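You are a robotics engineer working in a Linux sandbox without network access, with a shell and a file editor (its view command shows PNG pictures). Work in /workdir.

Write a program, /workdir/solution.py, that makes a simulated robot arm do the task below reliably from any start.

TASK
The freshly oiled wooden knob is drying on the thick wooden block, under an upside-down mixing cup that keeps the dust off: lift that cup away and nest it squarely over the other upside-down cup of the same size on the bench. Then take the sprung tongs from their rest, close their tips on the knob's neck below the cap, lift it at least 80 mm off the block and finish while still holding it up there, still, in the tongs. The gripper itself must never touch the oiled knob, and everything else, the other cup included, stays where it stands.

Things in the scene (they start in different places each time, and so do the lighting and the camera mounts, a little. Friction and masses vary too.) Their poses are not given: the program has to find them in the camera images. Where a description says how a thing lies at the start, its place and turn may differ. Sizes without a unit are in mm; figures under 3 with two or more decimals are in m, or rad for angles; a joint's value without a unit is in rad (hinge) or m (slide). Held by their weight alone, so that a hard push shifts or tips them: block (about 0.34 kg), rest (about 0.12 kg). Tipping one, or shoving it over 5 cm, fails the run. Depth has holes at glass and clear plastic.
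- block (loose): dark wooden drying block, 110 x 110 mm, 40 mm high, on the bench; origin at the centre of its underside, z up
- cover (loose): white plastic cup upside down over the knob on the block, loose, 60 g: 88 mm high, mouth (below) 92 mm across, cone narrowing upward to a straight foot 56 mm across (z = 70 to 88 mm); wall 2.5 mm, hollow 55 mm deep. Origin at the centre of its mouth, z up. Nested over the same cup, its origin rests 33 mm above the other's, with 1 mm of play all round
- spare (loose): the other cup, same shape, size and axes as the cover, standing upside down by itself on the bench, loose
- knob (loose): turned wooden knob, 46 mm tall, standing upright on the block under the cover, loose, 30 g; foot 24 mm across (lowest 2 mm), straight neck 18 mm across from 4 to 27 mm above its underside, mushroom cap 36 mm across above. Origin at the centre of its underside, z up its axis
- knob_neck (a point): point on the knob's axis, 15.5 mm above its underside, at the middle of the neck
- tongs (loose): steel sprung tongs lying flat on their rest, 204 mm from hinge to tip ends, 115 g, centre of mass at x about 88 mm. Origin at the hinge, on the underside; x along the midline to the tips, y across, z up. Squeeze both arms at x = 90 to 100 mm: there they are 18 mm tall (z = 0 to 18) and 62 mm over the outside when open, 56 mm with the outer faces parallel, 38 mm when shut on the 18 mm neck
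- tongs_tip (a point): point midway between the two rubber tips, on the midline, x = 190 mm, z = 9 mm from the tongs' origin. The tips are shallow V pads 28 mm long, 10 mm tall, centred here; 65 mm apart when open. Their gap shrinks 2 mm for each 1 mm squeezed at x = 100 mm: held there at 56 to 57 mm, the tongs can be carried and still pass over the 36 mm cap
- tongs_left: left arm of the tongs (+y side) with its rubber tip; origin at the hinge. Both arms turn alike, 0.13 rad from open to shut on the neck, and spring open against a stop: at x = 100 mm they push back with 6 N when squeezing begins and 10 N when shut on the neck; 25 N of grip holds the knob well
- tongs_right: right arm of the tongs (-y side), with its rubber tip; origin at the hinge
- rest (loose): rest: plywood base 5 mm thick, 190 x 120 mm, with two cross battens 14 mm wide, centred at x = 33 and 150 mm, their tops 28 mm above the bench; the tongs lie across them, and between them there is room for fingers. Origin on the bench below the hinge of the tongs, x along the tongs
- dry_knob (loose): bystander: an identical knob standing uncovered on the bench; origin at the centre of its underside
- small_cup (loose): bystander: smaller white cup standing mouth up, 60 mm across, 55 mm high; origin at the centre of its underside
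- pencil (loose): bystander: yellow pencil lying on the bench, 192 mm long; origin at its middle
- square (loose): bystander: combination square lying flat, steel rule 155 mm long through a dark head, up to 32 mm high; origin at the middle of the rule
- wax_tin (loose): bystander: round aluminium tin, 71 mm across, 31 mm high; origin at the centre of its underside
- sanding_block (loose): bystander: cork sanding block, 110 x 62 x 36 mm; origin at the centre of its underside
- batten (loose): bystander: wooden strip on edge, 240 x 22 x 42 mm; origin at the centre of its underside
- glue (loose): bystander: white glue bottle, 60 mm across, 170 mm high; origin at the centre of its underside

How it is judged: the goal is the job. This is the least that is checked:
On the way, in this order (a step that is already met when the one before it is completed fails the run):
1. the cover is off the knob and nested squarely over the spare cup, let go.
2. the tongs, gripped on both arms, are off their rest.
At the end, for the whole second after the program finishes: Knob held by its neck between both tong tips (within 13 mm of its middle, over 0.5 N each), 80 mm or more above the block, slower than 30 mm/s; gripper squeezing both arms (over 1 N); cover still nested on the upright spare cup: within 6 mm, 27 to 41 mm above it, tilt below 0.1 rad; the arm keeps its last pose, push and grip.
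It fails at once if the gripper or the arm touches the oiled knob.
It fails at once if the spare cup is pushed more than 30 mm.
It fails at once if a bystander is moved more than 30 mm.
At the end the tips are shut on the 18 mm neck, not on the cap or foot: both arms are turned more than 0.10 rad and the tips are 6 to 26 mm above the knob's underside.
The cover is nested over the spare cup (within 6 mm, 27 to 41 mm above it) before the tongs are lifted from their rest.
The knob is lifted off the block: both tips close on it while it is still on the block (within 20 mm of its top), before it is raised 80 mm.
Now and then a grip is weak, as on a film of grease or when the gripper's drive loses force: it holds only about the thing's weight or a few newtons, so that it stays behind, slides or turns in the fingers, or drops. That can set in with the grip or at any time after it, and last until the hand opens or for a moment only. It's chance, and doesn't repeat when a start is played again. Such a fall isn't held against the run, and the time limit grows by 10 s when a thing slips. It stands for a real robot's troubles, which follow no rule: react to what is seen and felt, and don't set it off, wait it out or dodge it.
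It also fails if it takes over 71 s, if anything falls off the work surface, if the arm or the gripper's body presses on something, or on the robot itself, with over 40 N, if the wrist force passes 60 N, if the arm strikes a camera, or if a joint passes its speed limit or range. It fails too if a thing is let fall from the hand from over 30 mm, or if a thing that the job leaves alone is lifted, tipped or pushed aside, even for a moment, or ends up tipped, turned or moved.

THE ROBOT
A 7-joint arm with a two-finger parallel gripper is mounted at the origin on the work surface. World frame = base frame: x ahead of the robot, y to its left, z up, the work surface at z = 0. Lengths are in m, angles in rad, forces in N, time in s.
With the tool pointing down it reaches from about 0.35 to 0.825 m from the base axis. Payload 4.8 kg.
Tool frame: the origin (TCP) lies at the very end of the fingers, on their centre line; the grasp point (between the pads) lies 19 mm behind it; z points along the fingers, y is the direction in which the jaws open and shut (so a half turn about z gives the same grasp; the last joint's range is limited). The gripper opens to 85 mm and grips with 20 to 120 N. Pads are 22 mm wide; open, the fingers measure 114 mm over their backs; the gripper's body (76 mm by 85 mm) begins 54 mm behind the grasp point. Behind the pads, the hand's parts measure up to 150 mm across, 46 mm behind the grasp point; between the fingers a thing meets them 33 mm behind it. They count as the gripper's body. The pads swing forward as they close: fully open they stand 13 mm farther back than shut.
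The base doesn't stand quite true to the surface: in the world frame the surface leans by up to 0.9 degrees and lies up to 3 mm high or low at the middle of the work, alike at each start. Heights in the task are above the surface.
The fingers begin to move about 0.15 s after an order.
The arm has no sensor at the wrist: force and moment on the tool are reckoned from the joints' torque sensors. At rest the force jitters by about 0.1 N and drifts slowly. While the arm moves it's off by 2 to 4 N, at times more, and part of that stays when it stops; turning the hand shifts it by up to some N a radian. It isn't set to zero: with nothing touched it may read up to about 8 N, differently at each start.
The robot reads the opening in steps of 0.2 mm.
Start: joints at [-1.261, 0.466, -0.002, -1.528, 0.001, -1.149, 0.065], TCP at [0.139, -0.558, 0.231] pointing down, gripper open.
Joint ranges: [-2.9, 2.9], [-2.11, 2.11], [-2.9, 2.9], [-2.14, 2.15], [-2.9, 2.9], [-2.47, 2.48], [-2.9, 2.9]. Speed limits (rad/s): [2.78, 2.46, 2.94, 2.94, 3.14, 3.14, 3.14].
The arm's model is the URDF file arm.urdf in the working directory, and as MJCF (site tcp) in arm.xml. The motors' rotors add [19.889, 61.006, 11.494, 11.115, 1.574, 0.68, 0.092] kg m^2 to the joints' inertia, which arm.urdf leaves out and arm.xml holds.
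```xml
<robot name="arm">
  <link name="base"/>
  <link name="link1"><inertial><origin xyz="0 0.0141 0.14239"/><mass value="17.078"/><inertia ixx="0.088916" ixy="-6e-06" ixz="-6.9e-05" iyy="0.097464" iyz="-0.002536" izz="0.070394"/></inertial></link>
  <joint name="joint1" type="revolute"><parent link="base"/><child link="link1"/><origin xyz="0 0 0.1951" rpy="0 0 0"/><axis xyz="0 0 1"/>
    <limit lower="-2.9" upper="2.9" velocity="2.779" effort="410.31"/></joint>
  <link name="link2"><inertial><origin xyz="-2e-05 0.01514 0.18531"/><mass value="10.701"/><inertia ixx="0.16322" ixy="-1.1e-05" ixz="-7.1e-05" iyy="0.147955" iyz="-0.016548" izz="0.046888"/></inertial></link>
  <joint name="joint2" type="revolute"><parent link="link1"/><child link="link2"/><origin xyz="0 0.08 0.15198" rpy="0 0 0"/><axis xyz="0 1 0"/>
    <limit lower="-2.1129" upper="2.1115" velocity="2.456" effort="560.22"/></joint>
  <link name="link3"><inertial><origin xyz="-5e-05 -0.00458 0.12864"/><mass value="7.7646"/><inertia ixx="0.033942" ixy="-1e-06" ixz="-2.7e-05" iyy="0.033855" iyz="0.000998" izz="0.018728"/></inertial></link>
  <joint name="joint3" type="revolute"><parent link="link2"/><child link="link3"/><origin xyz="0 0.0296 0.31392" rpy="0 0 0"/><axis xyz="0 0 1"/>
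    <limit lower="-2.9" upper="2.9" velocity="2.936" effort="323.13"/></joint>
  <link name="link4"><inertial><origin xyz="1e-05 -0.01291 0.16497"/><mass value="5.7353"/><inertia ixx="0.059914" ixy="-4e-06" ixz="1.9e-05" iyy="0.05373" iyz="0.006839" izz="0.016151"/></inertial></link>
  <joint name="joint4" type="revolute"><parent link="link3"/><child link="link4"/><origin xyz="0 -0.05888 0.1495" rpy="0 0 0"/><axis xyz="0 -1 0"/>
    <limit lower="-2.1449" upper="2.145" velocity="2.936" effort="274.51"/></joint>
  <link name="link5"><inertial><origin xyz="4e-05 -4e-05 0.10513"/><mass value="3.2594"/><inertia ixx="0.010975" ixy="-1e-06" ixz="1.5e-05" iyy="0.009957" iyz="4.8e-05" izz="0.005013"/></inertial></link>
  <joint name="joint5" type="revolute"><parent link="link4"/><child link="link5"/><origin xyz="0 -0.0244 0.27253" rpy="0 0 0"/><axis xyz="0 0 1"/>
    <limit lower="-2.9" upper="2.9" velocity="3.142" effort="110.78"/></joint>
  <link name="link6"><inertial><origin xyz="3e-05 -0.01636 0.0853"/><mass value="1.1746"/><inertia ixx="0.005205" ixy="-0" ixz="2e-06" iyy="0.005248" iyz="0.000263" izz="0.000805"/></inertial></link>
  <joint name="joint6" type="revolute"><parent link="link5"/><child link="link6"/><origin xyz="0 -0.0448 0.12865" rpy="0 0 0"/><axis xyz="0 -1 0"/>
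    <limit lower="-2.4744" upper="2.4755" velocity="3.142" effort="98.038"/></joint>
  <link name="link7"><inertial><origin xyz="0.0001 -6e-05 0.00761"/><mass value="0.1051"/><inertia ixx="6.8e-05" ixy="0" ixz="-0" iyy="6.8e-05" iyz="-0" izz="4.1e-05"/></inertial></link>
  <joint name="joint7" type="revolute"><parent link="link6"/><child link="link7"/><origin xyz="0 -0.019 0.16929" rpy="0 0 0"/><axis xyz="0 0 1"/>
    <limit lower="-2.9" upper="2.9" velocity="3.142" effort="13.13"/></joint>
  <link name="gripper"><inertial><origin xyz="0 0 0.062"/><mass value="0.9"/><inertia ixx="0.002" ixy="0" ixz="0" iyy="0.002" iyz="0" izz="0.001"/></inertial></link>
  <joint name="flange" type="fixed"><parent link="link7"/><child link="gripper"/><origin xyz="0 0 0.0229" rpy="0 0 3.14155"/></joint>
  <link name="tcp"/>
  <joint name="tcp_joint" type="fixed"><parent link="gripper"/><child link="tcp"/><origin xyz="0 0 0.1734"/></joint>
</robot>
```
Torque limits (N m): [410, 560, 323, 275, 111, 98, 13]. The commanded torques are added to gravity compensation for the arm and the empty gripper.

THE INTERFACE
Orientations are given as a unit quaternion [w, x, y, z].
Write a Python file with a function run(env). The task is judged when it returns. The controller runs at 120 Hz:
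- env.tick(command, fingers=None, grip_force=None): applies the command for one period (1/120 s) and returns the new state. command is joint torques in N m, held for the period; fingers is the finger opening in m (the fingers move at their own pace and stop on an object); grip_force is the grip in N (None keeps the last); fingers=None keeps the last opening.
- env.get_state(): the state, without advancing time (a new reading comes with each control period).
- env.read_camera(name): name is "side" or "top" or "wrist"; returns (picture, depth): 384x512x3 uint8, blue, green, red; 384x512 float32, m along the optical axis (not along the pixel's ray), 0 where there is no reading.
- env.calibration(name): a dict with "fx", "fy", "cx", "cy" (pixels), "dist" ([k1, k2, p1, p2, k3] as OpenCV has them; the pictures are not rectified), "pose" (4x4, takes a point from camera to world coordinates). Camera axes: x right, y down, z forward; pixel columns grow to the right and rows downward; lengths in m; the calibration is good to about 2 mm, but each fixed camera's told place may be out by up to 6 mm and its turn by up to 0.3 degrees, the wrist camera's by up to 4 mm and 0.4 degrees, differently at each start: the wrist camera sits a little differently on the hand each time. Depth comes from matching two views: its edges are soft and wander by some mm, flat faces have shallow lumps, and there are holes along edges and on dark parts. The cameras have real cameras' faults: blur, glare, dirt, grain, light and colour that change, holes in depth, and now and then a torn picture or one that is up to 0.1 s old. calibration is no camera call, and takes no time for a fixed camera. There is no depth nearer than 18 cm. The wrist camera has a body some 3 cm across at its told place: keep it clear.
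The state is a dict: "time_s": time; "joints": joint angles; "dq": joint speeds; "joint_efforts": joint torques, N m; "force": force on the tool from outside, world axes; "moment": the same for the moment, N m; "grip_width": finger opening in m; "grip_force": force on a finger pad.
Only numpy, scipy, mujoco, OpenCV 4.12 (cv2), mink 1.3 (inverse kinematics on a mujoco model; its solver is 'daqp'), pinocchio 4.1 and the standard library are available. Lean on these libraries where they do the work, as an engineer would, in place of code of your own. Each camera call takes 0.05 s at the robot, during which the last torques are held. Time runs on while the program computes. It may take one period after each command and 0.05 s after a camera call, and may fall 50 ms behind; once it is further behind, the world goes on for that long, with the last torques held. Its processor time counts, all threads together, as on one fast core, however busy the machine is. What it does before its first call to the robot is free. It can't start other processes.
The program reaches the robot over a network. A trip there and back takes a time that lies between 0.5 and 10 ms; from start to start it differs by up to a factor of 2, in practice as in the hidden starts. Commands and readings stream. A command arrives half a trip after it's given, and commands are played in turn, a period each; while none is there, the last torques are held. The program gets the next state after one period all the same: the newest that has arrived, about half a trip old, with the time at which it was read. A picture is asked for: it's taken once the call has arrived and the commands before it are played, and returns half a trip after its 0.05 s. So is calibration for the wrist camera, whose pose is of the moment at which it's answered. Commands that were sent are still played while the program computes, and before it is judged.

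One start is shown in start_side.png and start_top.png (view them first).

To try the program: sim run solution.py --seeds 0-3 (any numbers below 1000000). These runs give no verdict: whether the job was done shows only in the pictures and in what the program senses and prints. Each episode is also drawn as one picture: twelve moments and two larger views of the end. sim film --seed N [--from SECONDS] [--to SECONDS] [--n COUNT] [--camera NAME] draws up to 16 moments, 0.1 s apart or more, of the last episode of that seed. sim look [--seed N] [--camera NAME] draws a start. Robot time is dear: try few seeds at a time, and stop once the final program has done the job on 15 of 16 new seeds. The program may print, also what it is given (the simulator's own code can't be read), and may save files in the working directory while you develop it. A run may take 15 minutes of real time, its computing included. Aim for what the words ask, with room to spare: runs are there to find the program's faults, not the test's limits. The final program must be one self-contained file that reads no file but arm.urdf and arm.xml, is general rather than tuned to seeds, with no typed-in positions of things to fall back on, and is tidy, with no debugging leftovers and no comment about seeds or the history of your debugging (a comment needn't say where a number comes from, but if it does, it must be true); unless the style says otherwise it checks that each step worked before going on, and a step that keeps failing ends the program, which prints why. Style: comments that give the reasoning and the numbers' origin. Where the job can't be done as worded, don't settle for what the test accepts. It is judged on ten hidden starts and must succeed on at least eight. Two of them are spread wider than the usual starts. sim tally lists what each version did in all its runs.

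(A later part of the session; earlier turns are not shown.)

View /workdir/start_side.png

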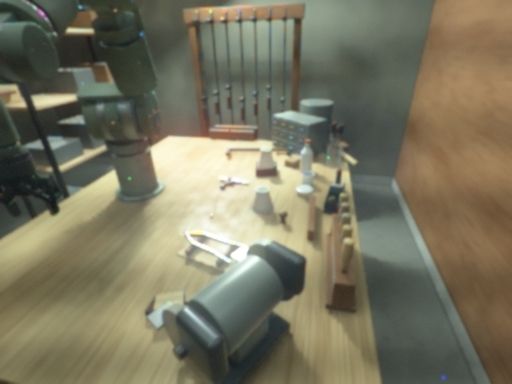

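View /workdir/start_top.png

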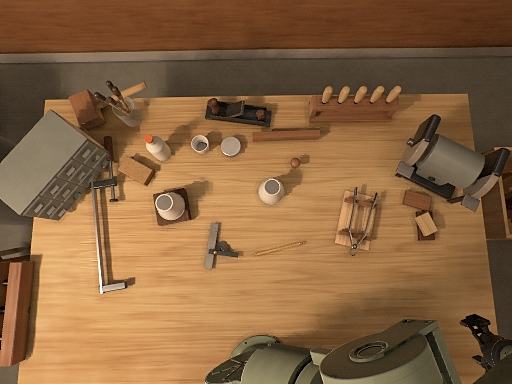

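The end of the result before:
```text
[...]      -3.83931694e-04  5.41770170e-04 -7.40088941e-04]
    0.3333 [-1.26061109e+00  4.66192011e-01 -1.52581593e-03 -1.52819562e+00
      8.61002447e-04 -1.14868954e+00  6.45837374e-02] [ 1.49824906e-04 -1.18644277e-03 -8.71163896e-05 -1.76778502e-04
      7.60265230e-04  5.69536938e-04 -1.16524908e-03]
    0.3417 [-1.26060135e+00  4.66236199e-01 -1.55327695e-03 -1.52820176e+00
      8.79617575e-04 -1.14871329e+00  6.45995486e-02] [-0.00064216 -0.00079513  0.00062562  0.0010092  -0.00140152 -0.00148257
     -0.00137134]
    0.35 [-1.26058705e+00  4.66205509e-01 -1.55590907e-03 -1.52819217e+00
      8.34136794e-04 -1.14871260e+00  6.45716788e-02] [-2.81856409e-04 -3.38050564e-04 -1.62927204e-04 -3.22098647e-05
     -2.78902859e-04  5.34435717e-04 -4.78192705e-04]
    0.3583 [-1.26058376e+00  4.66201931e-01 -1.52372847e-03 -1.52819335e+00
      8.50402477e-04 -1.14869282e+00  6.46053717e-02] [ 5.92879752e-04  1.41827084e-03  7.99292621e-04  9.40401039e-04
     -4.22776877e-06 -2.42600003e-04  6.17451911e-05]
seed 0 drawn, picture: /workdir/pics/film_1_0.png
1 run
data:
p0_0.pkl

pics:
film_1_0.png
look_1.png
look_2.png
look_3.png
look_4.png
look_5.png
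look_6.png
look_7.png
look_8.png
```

```bash
cd /workdir; cat > dev/a0.py <<'E'
import numpy as np, pickle, cv2, mujoco
np.set_printoptions(precision=4,suppress=True)
o=pickle.load(open('data/p0_0.pkl','rb'))
m=mujoco.MjModel.from_xml_path('arm.xml'); d=mujoco.MjData(m)
d.qpos[:]=o['s']['joints']; mujoco.mj_forward(m,d)
T=np.eye(4);T[:3,:3]=d.site_xmat[0].reshape(3,3);T[:3,3]=d.site_xpos[0]
print(T); print(np.linalg.inv(T)@o['wrist'][1]['pose'])
def cloud(dep,c):
    K=np.array([[c['fx'],0,c['cx']],[0,c['fy'],c['cy']],[0,0,1]])
    u,v=np.meshgrid(np.arange(512.),np.arange(384.))
    xy=cv2.undistortPoints(np.stack([u,v],-1).reshape(-1,1,2),K,c['dist']).reshape(384,512,2)
    P=np.dstack([xy*dep[...,None],dep])
    return P@c['pose'][:3,:3].T+c['pose'][:3,3]
ims=[]
for n in ['top','wrist']:
    (im,dep),c=o[n]
    P=cloud(dep,c)
    h=cv2.applyColorMap(np.clip((P[...,2]+.01)/.15*255,0,255).astype(np.uint8),cv2.COLORMAP_TURBO);h[dep==0]=0
    ims.append(cv2.resize(h,None,fx=2.5,fy=2.5,interpolation=cv2.INTER_NEAREST))
cv2.imwrite('m.png',np.vstack(ims))
E
python dev/a0.py
```

View /workdir/m.png

```text
[[ 0.2415 -0.9704 -0.0004  0.1387]
 [-0.9704 -0.2415  0.0015 -0.5575]
 [-0.0015 -0.     -1.      0.2306]
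 [ 0.      0.      0.      1.    ]]
[[ 0.0006 -0.9462 -0.3236  0.0839]
 [ 1.      0.0007 -0.0001  0.0175]
 [ 0.0004 -0.3236  0.9462 -0.1406]
 [ 0.      0.      0.      1.    ]]
```

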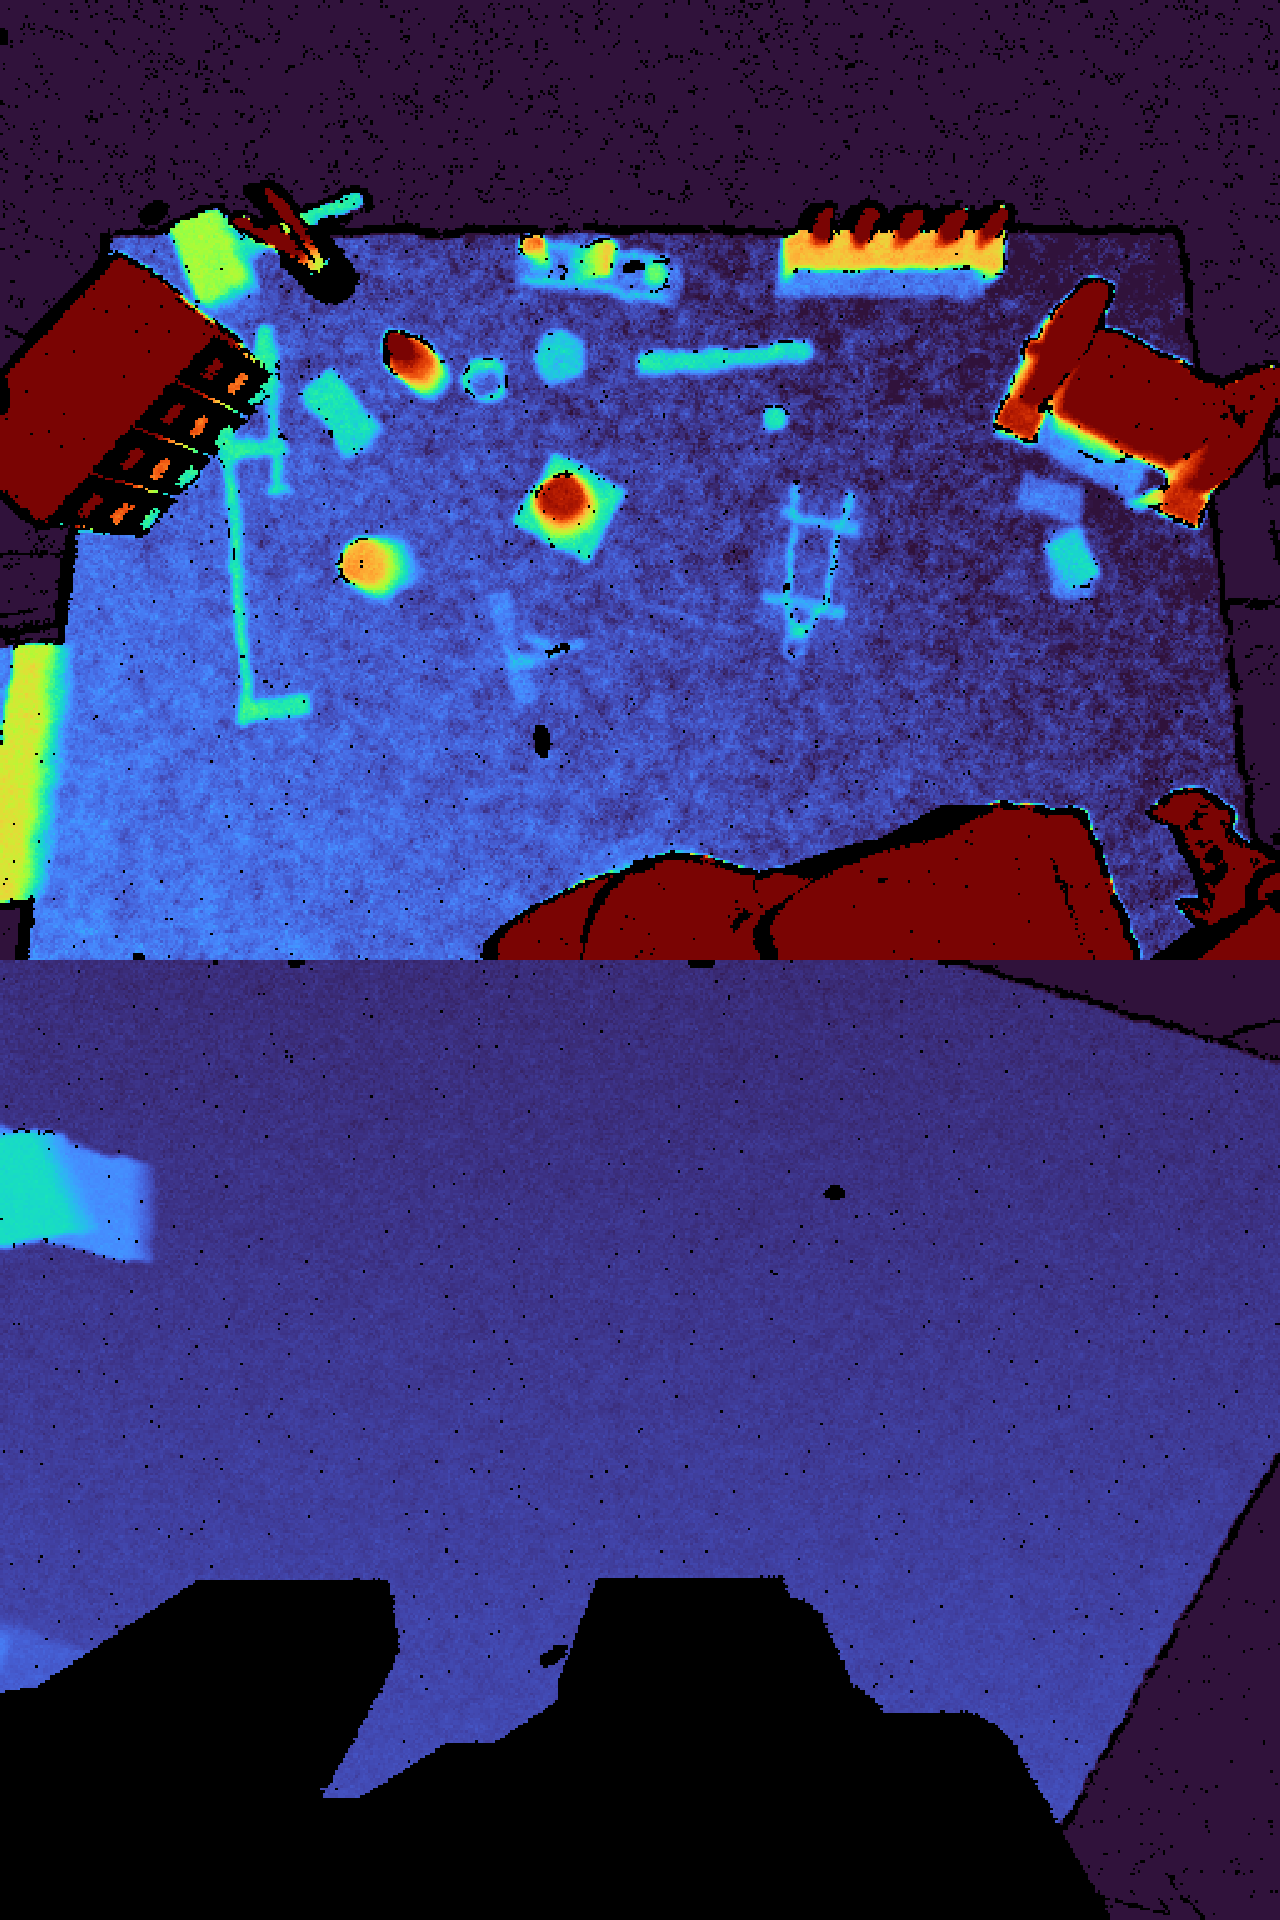

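```bash
cd /workdir; cat >> dev/a0.py <<'E'
(im,dep),c=o['top'];P=cloud(dep,c)
for u,v in [(562,497),(362,563),(797,630),(795,487),(848,495),(775,417)]:
    print(P[int(v/2.5),int(u/2.5)])
E
python dev/a0.py
cat > dev/armlib.py <<'E'
import numpy as np, mujoco, mink, cv2, pickle, time, os
from scipy.interpolate import CubicSpline
from scipy.spatial.transform import Rotation as Rot, Slerp
DT=1/120
VMAX=np.array([2.78,2.46,2.94,2.94,3.14,3.14,3.14])
def down(p,yaw,pitch=0.):
    T=np.eye(4); T[:3,:3]=Rot.from_euler('ZYX',[yaw,pitch,np.pi]).as_matrix(); T[:3,3]=p; return T
class Arm:
    def __init__(s,env):
        s.m=mujoco.MjModel.from_xml_path('arm.xml'); s.m.opt.gravity[:]=0; s.d=mujoco.MjData(s.m)
        s.cfg=mink.Configuration(s.m)
        s.task=mink.FrameTask('tcp','site',1.,0.5,lm_damping=0.)
        s.post=mink.PostureTask(s.m,cost=[0,0,2e-2,0,0,0,0]); s.post.set_target(np.zeros(7))
        s.lim=[mink.ConfigurationLimit(s.m)]
        s.env=env; s.st=env.get_state(); s.q=s.st['joints'].copy(); s.I=np.zeros(7); s.log=[]; s.M=np.zeros((7,7))
        s.fing=None; s.gf=None
    def fk(s,q):
        s.d.qpos[:]=q; mujoco.mj_kinematics(s.m,s.d); T=np.eye(4);T[:3,:3]=s.d.site_xmat[0].reshape(3,3);T[:3,3]=s.d.site_xpos[0]; return T
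    def ik(s,T,q):
        s.cfg.update(q); s.task.set_target(mink.SE3.from_matrix(T))
        for i in range(30):
            v=mink.solve_ik(s.cfg,[s.task,s.post],1.,'daqp',1e-8,limits=s.lim); s.cfg.integrate_inplace(v,1.)
            if np.abs(v).max()<2e-3: break
        return s.cfg.q.copy()
    def tick(s,q,v,a):
        st=s.st; e=q-st['joints']; w=18.
        s.d.qpos[:]=st['joints']; s.d.qvel[:]=v
        s.I+=e*DT
        s.d.qacc[:]=a+w*w*e+1.6*w*(v-st['dq'])+w**3*.2*s.I
        mujoco.mj_inverse(s.m,s.d); tau=s.d.qfrc_inverse.copy()
        s.log.append(np.r_[st['time_s'],q,v,a,st['joints'],st['dq'],tau,st['joint_efforts'],st['force'],st['moment'],st['grip_width'],st['grip_force']])
        s.st=s.env.tick(tau,s.fing,s.gf); s.q=q
    def hold(s,t):
        for i in range(int(t/DT)): s.tick(s.q,np.zeros(7),np.zeros(7))
    def move(s,T,dur):
        T0=s.fk(s.q); n=9; u=np.linspace(0,1,n); R=Slerp([0,1],Rot.from_matrix([T0[:3,:3],T[:3,:3]]))(u).as_matrix()
        Q=[s.q]
        for i in range(1,n):
            X=np.eye(4);X[:3,:3]=R[i];X[:3,3]=T0[:3,3]+(T[:3,3]-T0[:3,3])*u[i]; Q.append(s.ik(X,Q[-1]))
        sp=CubicSpline(u,Q); dur=max(dur,(np.abs(sp(u,1))*1.875/(.7*VMAX)).max())
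        s.tick(s.q,np.zeros(7),np.zeros(7))
        t0=s.st['time_s']
        def ref(t):
            x=np.clip(t/dur,0,1); p=x**3*(10-15*x+6*x*x); dp=30*x*x*(1-x)**2/dur; ddp=60*x*(1-x)*(1-2*x)/dur**2
            return sp(p),sp(p,1)*dp,sp(p,2)*dp*dp+sp(p,1)*ddp
        while s.st['time_s']-t0<dur:
            t=s.st['time_s']-t0; q,v,_=ref(t); s.tick(q,v,ref(t+.01)[2])
        s.q=Q[-1]
    def snap(s,n='wrist'):
        im,dep=s.env.read_camera(n); c=s.env.calibration(n); s.st=s.env.get_state()
        return dict(im=im,dep=dep,c=c,q=s.st['joints'].copy(),T=s.fk(s.st['joints']),t=s.st['time_s'])
E
cat > dev/p1_body.py <<'E'
def run(env):
    a=Arm(env); V={}
    def look(name,p,yaw,h,dur,off=.045,pitch=0):
        a.move(down([p[0]-off*np.cos(yaw),p[1]-off*np.sin(yaw),h],yaw,pitch),dur); a.hold(.4); V[name]=[a.snap(),a.snap()]
    tong=TONG; cover=COVER; spare=SPARE
    look('t0',tong,-.15,.16,2.0,off=.02)
    look('t1',tong,-.15,.11,.8,off=.03)
    look('t2',tong,-.15+1.5,.14,1.)
    look('c1',cover,1.5,.22,1.5)
    look('c0',cover,0,.22,1.)
    look('c2',cover,-1.5,.22,1.)
    look('s2',spare,-1.,.2,1.)
    look('s0',spare,.5,.2,1.)
    look('s1',spare,2.,.2,1.)
    pickle.dump((V,np.array(a.log)),open('data/p1.pkl','wb'))
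E
```

```text
[[ 0.2415 -0.9704 -0.0004  0.1387]
 [-0.9704 -0.2415  0.0015 -0.5575]
 [-0.0015 -0.     -1.      0.2306]
 [ 0.      0.      0.      1.    ]]
[[ 0.0006 -0.9462 -0.3236  0.0839]
 [ 1.      0.0007 -0.0001  0.0175]
 [ 0.0004 -0.3236  0.9462 -0.1406]
 [ 0.      0.      0.      1.    ]]
[0.545  0.1054 0.129 ]
[0.4651 0.3656 0.0928]
[ 0.376 -0.195  0.038]
[ 0.5722 -0.2039  0.0209]
[ 0.5562 -0.2733  0.031 ]
[ 0.667  -0.1771  0.0379]
```

```bash
cd /workdir; (cat dev/armlib.py; echo "TONG=(.47,-.215);COVER=(.545,.105);SPARE=(.465,.366)"; cat dev/p1_body.py) > dev/p1.py; sim run dev/p1.py --seeds 0
cat > dev/vz.py <<'E'
import numpy as np, cv2, pickle
np.set_printoptions(precision=4,suppress=True,linewidth=200)
def cloud(dep,c,pose=None):
    pose=c['pose'] if pose is None else pose
    K=np.array([[c['fx'],0,c['cx']],[0,c['fy'],c['cy']],[0,0,1]])
    u,v=np.meshgrid(np.arange(512.),np.arange(384.))
    xy=cv2.undistortPoints(np.stack([u,v],-1).reshape(-1,1,2),K,c['dist']).reshape(384,512,2)
    P=np.dstack([xy*dep[...,None],dep])
    return P@pose[:3,:3].T+pose[:3,3]
def hm(v,top=.15):
    P=cloud(v['dep'],v['c']);h=cv2.applyColorMap(np.clip((P[...,2]+.01)/top*255,0,255).astype(np.uint8),cv2.COLORMAP_TURBO);h[v['dep']==0]=0;return h
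def plot(series,w=1400,h=200):
    rows=[]
    for name,t,Y in series:
        Y=np.asarray(Y).reshape(len(t),-1); im=np.full((h,w,3),255,np.uint8); lo,hi=Y.min(),Y.max()+1e-12
        cols=[(0,0,255),(0,160,0),(255,0,0),(0,160,200),(200,0,200),(200,200,0),(0,0,0)]
        X=((t-t[0])/(t[-1]-t[0])*(w-1)).astype(int)
        for k in range(int(np.ceil(t[0])),int(t[-1])+1):
            x=int((k-t[0])/(t[-1]-t[0])*(w-1)); cv2.line(im,(x,0),(x,h),(225,225,225)); cv2.putText(im,str(k),(x,h-3),0,.35,(90,90,90))
        y0=int((hi)/(hi-lo)*(h-1)); cv2.line(im,(0,y0),(w,y0),(200,200,200))
        for j in range(Y.shape[1]): cv2.polylines(im,[np.c_[X,((hi-Y[:,j])/(hi-lo)*(h-1)).astype(int)].astype(np.int32)],False,cols[j%7])
        cv2.putText(im,f'{name} [{lo:.4g},{hi:.4g}]',(5,14),0,.5,(0,0,0)); im[-1]=0; rows.append(im)
    return np.vstack(rows)
E
cat > dev/a1.py <<'E'
import sys; sys.path.insert(0,'dev')
from vz import *
V,L=pickle.load(open('data/p1.pkl','rb'))
t=L[:,0]
cv2.imwrite('m2.png',plot([('err',t,L[:,1:8]-L[:,22:29]),('v',t,L[:,8:15]),('tau',t,L[:,36:43]),('F',t,L[:,50:53]),('dt',t[1:],np.diff(t))]))
cv2.imwrite('m.png',np.vstack([np.hstack([V[k][0]['im'],hm(V[k][0],.07 if k[0]=='t' else .15),V[k2][0]['im'],hm(V[k2][0])]) for k,k2 in [('t0','c0'),('t1','c1'),('t2','s0')]]))
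for k in V: print(k,V[k][0]['t'],(np.linalg.inv(V[k][0]['T'])@V[k][0]['c']['pose'])[:3,3],(V[k][1]['T']-V[k][0]['T'])[:3,3],V[k][0]['q'])
E
python dev/a1.py
```

View /workdir/m.png

View /workdir/m2.png

```text
seed 0: ran (18.01 s)
  peaks (forces smoothed over 0.04 s; joint_speed as a share of its limit): {'wrist_N': 1.59, 'joint_speed': 0.7}
seed 0 drawn, picture: /workdir/pics/film_2_0.png
1 run
t0 2.4667 [ 0.0839  0.0175 -0.1407] [-0.  0.  0.] [-0.3638  0.4013 -0.     -1.8363  0.0009 -0.9029 -0.2154]
t1 3.7833 [ 0.0839  0.0175 -0.1406] [ 0.  0. -0.] [-0.3691  0.4607 -0.     -1.9066  0.0008 -0.7728 -0.2214]
t2 5.65 [ 0.0839  0.0175 -0.1407] [-0. -0.  0.] [-0.4416  0.4816 -0.     -1.7683  0.0009 -0.892  -1.8014]
c1 7.6667 [ 0.0839  0.0175 -0.1406] [ 0.  0. -0.] [ 0.1803  0.4175 -0.     -1.6316 -0.0022 -1.0932 -1.3183]
c0 9.5583 [ 0.0839  0.0175 -0.1406] [-0. -0. -0.] [ 0.2806  0.3519  0.0005 -1.7311 -0.0022 -1.0589  0.2904]
c2 11.4083 [ 0.0839  0.0175 -0.1407] [0. 0. 0.] [ 0.3367  0.4505  0.0005 -1.5813  0.0015 -1.1095  1.8467]
s2 12.925 [ 0.0839  0.0175 -0.1407] [ 0. -0.  0.] [ 0.8061  0.5389 -0.0004 -1.4949  0.0015 -1.1095  1.8045]
s0 14.775 [ 0.0839  0.0175 -0.1407] [ 0. -0.  0.] [ 0.7489  0.4426 -0.0004 -1.6515  0.0015 -1.0476  0.2389]
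s1 16.6583 [ 0.0839  0.0175 -0.1407] [-0. -0. -0.] [ 0.6559  0.5099 -0.0004 -1.5425  0.0015 -1.0889 -1.3538]
```

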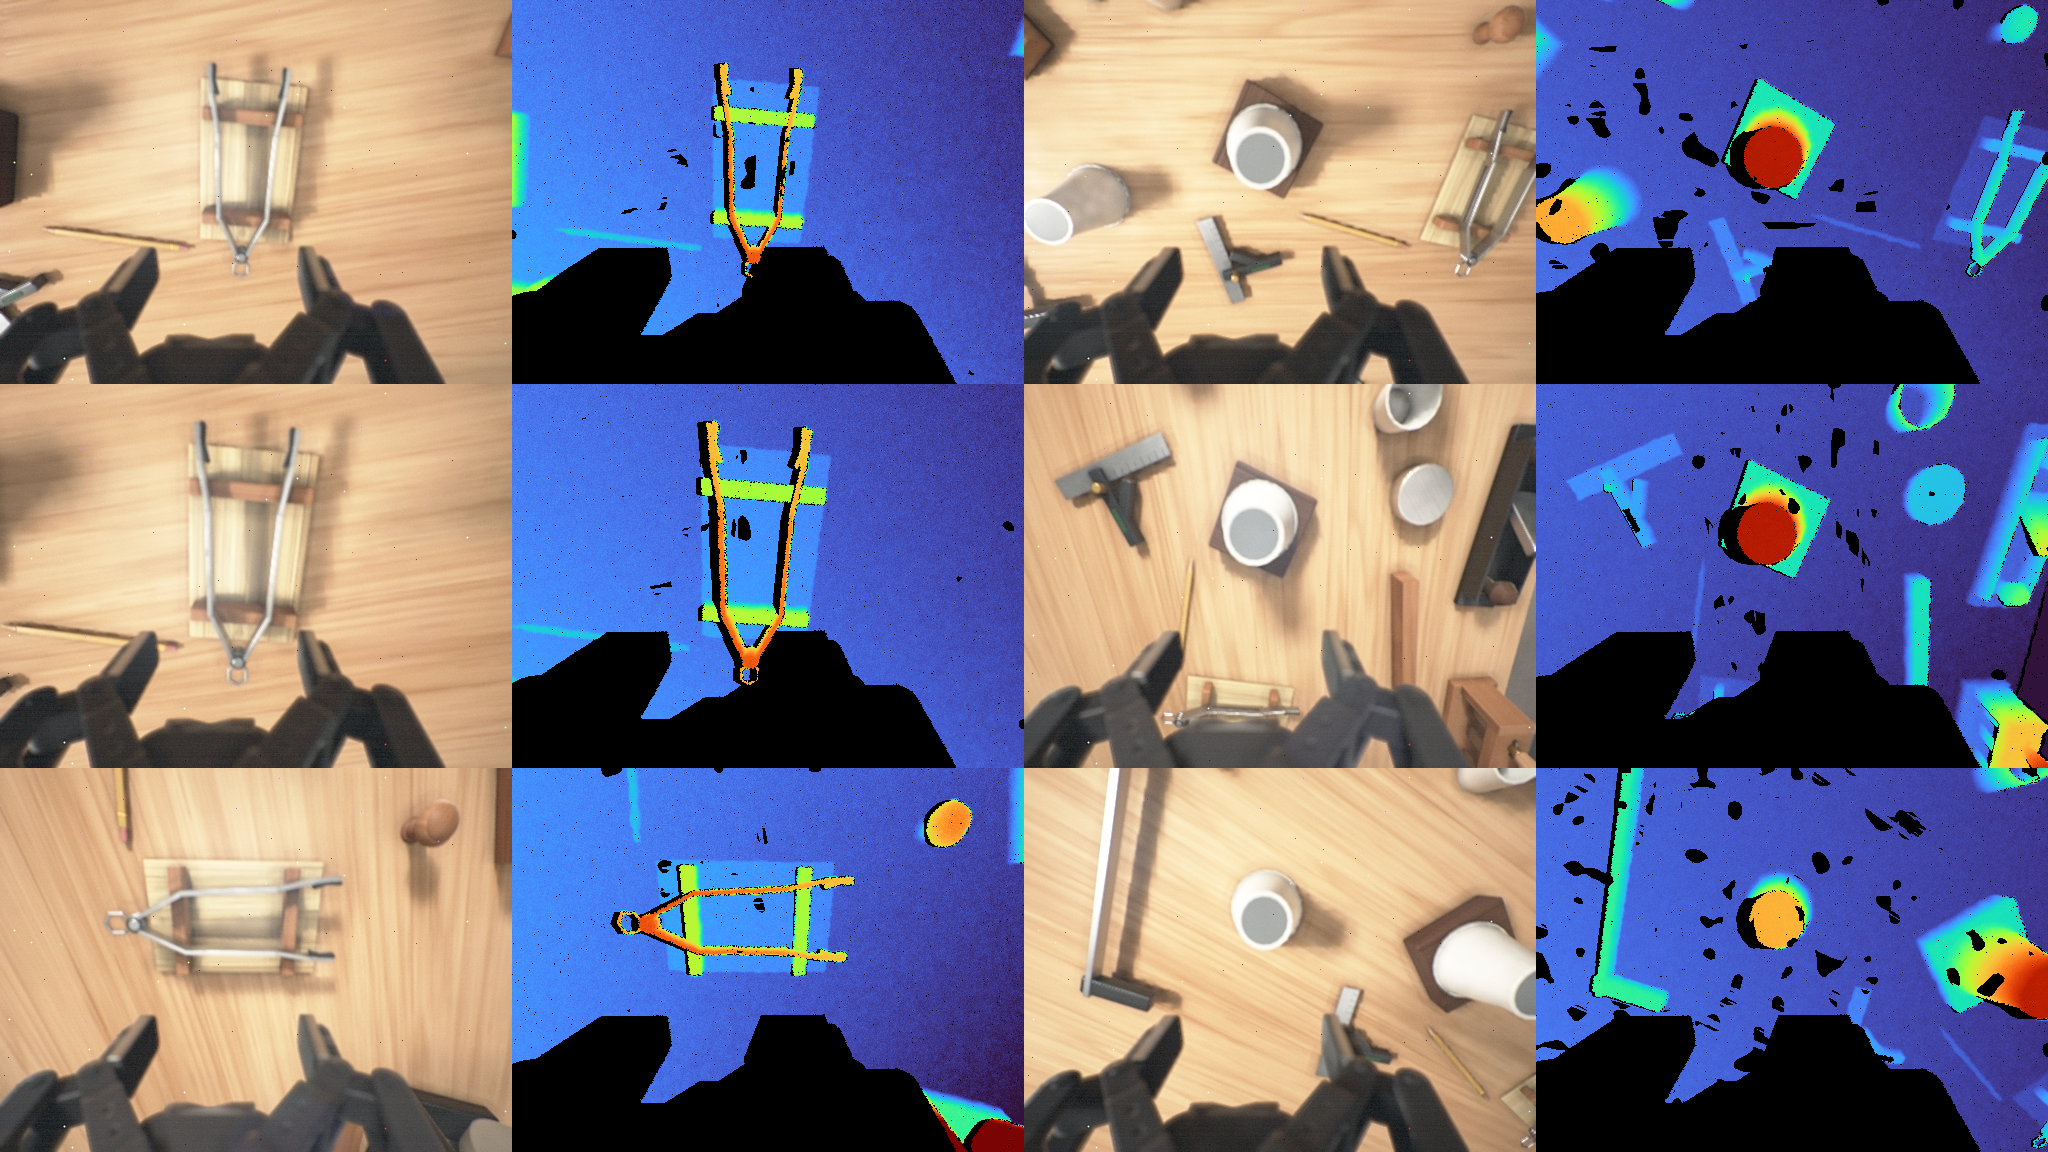

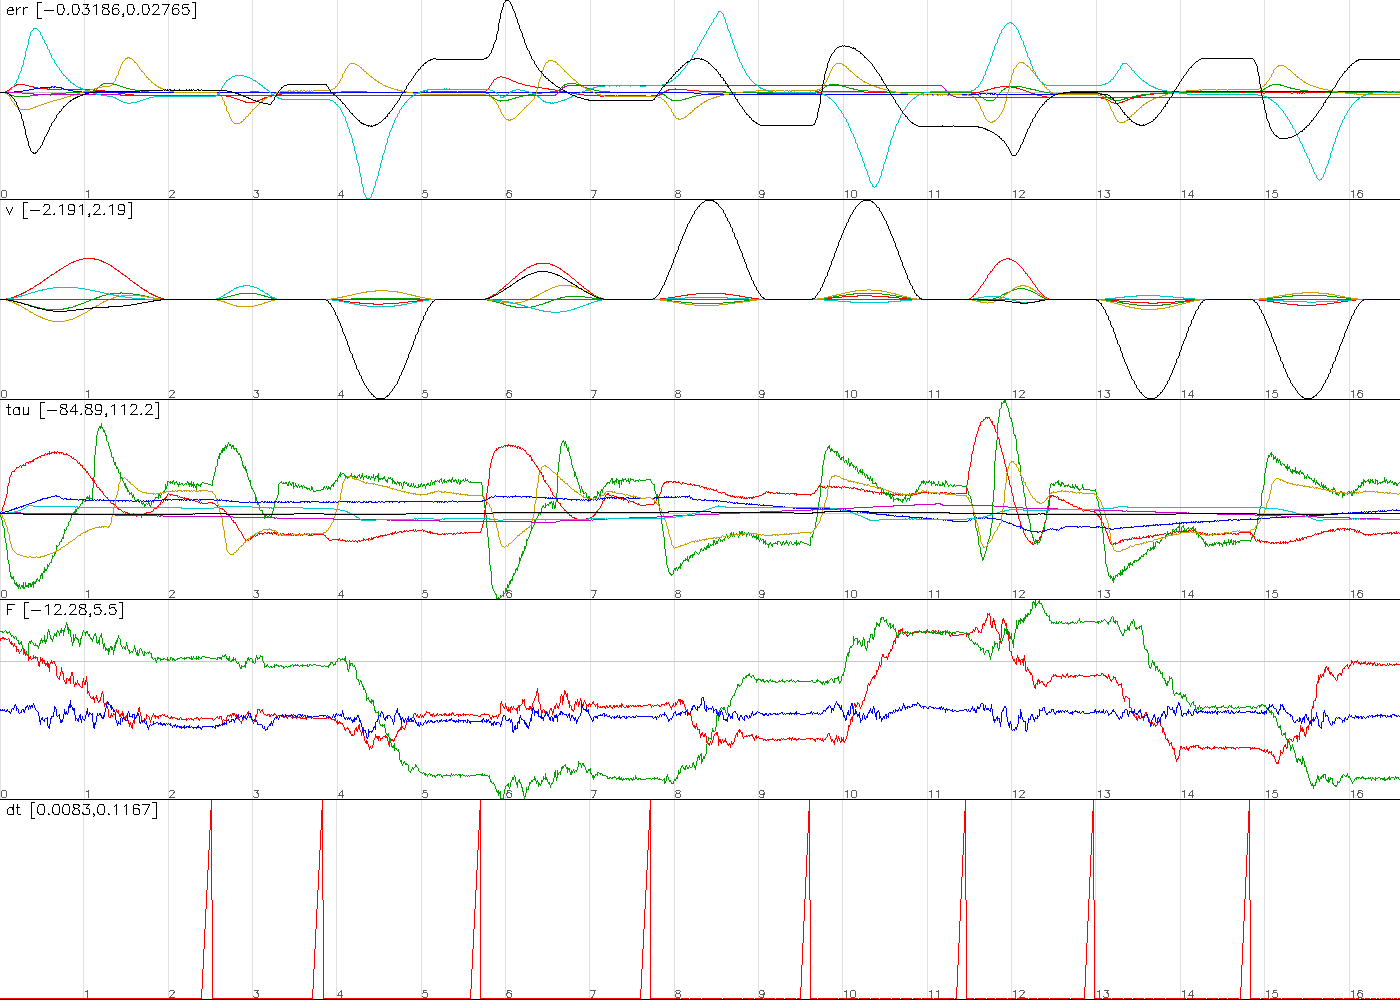

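```bash
cd /workdir; cat > dev/a2.py <<'E'
import sys; sys.path.insert(0,'dev')
from vz import *
import mujoco
from scipy.ndimage import gaussian_filter1d as gf
V,L=pickle.load(open('data/p1.pkl','rb'))
t=L[:,0];q=L[:,22:29];dq=L[:,29:36];tau=L[:,36:43];eff=L[:,43:50]
m=mujoco.MjModel.from_xml_path('arm.xml');d=mujoco.MjData(m)
acc=np.gradient(gf(dq,2,axis=0),1/120,axis=0)
G=[];D=[]
for i in range(len(t)):
    d.qpos[:]=q[i];d.qvel[:]=0;d.qacc[:]=0;mujoco.mj_inverse(m,d);g=d.qfrc_inverse.copy()
    d.qvel[:]=dq[i];d.qacc[:]=acc[i];mujoco.mj_inverse(m,d);G.append(g);D.append(d.qfrc_inverse-g)
G=np.array(G);D=np.array(D)
fr=np.roll(gf(tau,2,axis=0),1,axis=0)-D
ims=[]
for j in range(7):
    k=np.abs(dq[:,j])>.01
    if k.sum()>10:
        A=np.c_[np.sign(dq[k,j]),dq[k,j],np.ones(k.sum())];x=np.linalg.lstsq(A,fr[k,j],rcond=None)[0];print(j,x,(A@x-fr[k,j]).std(),np.abs(G[:,j]).mean())
    im=np.full((400,500,3),255,np.uint8);a=np.abs(dq[:,j]).max();b=np.abs(fr[:,j]).max()
    for x,y in zip(dq[:,j],fr[:,j]): cv2.circle(im,(int(250+240*np.sign(x)*np.sqrt(abs(x)/a)),int(200-190*y/b)),1,(0,0,0))
    cv2.putText(im,f'j{j+1} v{a:.2f} f{b:.1f}',(5,15),0,.5,(0,0,255));ims.append(im)
ims.append(ims[-1]*0)
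cv2.imwrite('m.png',np.vstack([np.hstack(ims[:4]),np.hstack(ims[4:])]))
cv2.imwrite('m2.png',plot([(f'j{j+1}',t,np.c_[fr[:,j],eff[:,j]-G[:,j],dq[:,j]*np.abs(fr[:,j]).max()/np.abs(dq[:,j]).max()]) for j in range(7)],h=160))
print(np.diff(q[-40:],axis=0).std(0),dq[-40:].std(0))
E
python dev/a2.py
```

View /workdir/m.png

View /workdir/m2.png

```text
0 [21.1583 21.0903 -0.0923] 0.4072253390345477 0.0
1 [31.429  42.5628  0.072 ] 0.9012854726516086 69.30596487495876
3 [22.3801 28.1101  0.0073] 0.3381622265383189 25.213089708304363
4 [ 7.6864  3.8568 -0.0061] 0.10914155635904334 1.1242263564011914
5 [ 5.7308  2.6613 -0.0003] 0.03629028942979455 0.01570739479269288
6 [ 0.7117  0.2853 -0.0005] 0.0062962680322639535 4.408482259491259e-07
[0. 0. 0. 0. 0. 0. 0.] [0.0007 0.0008 0.0007 0.0007 0.0008 0.0016 0.0008]
```

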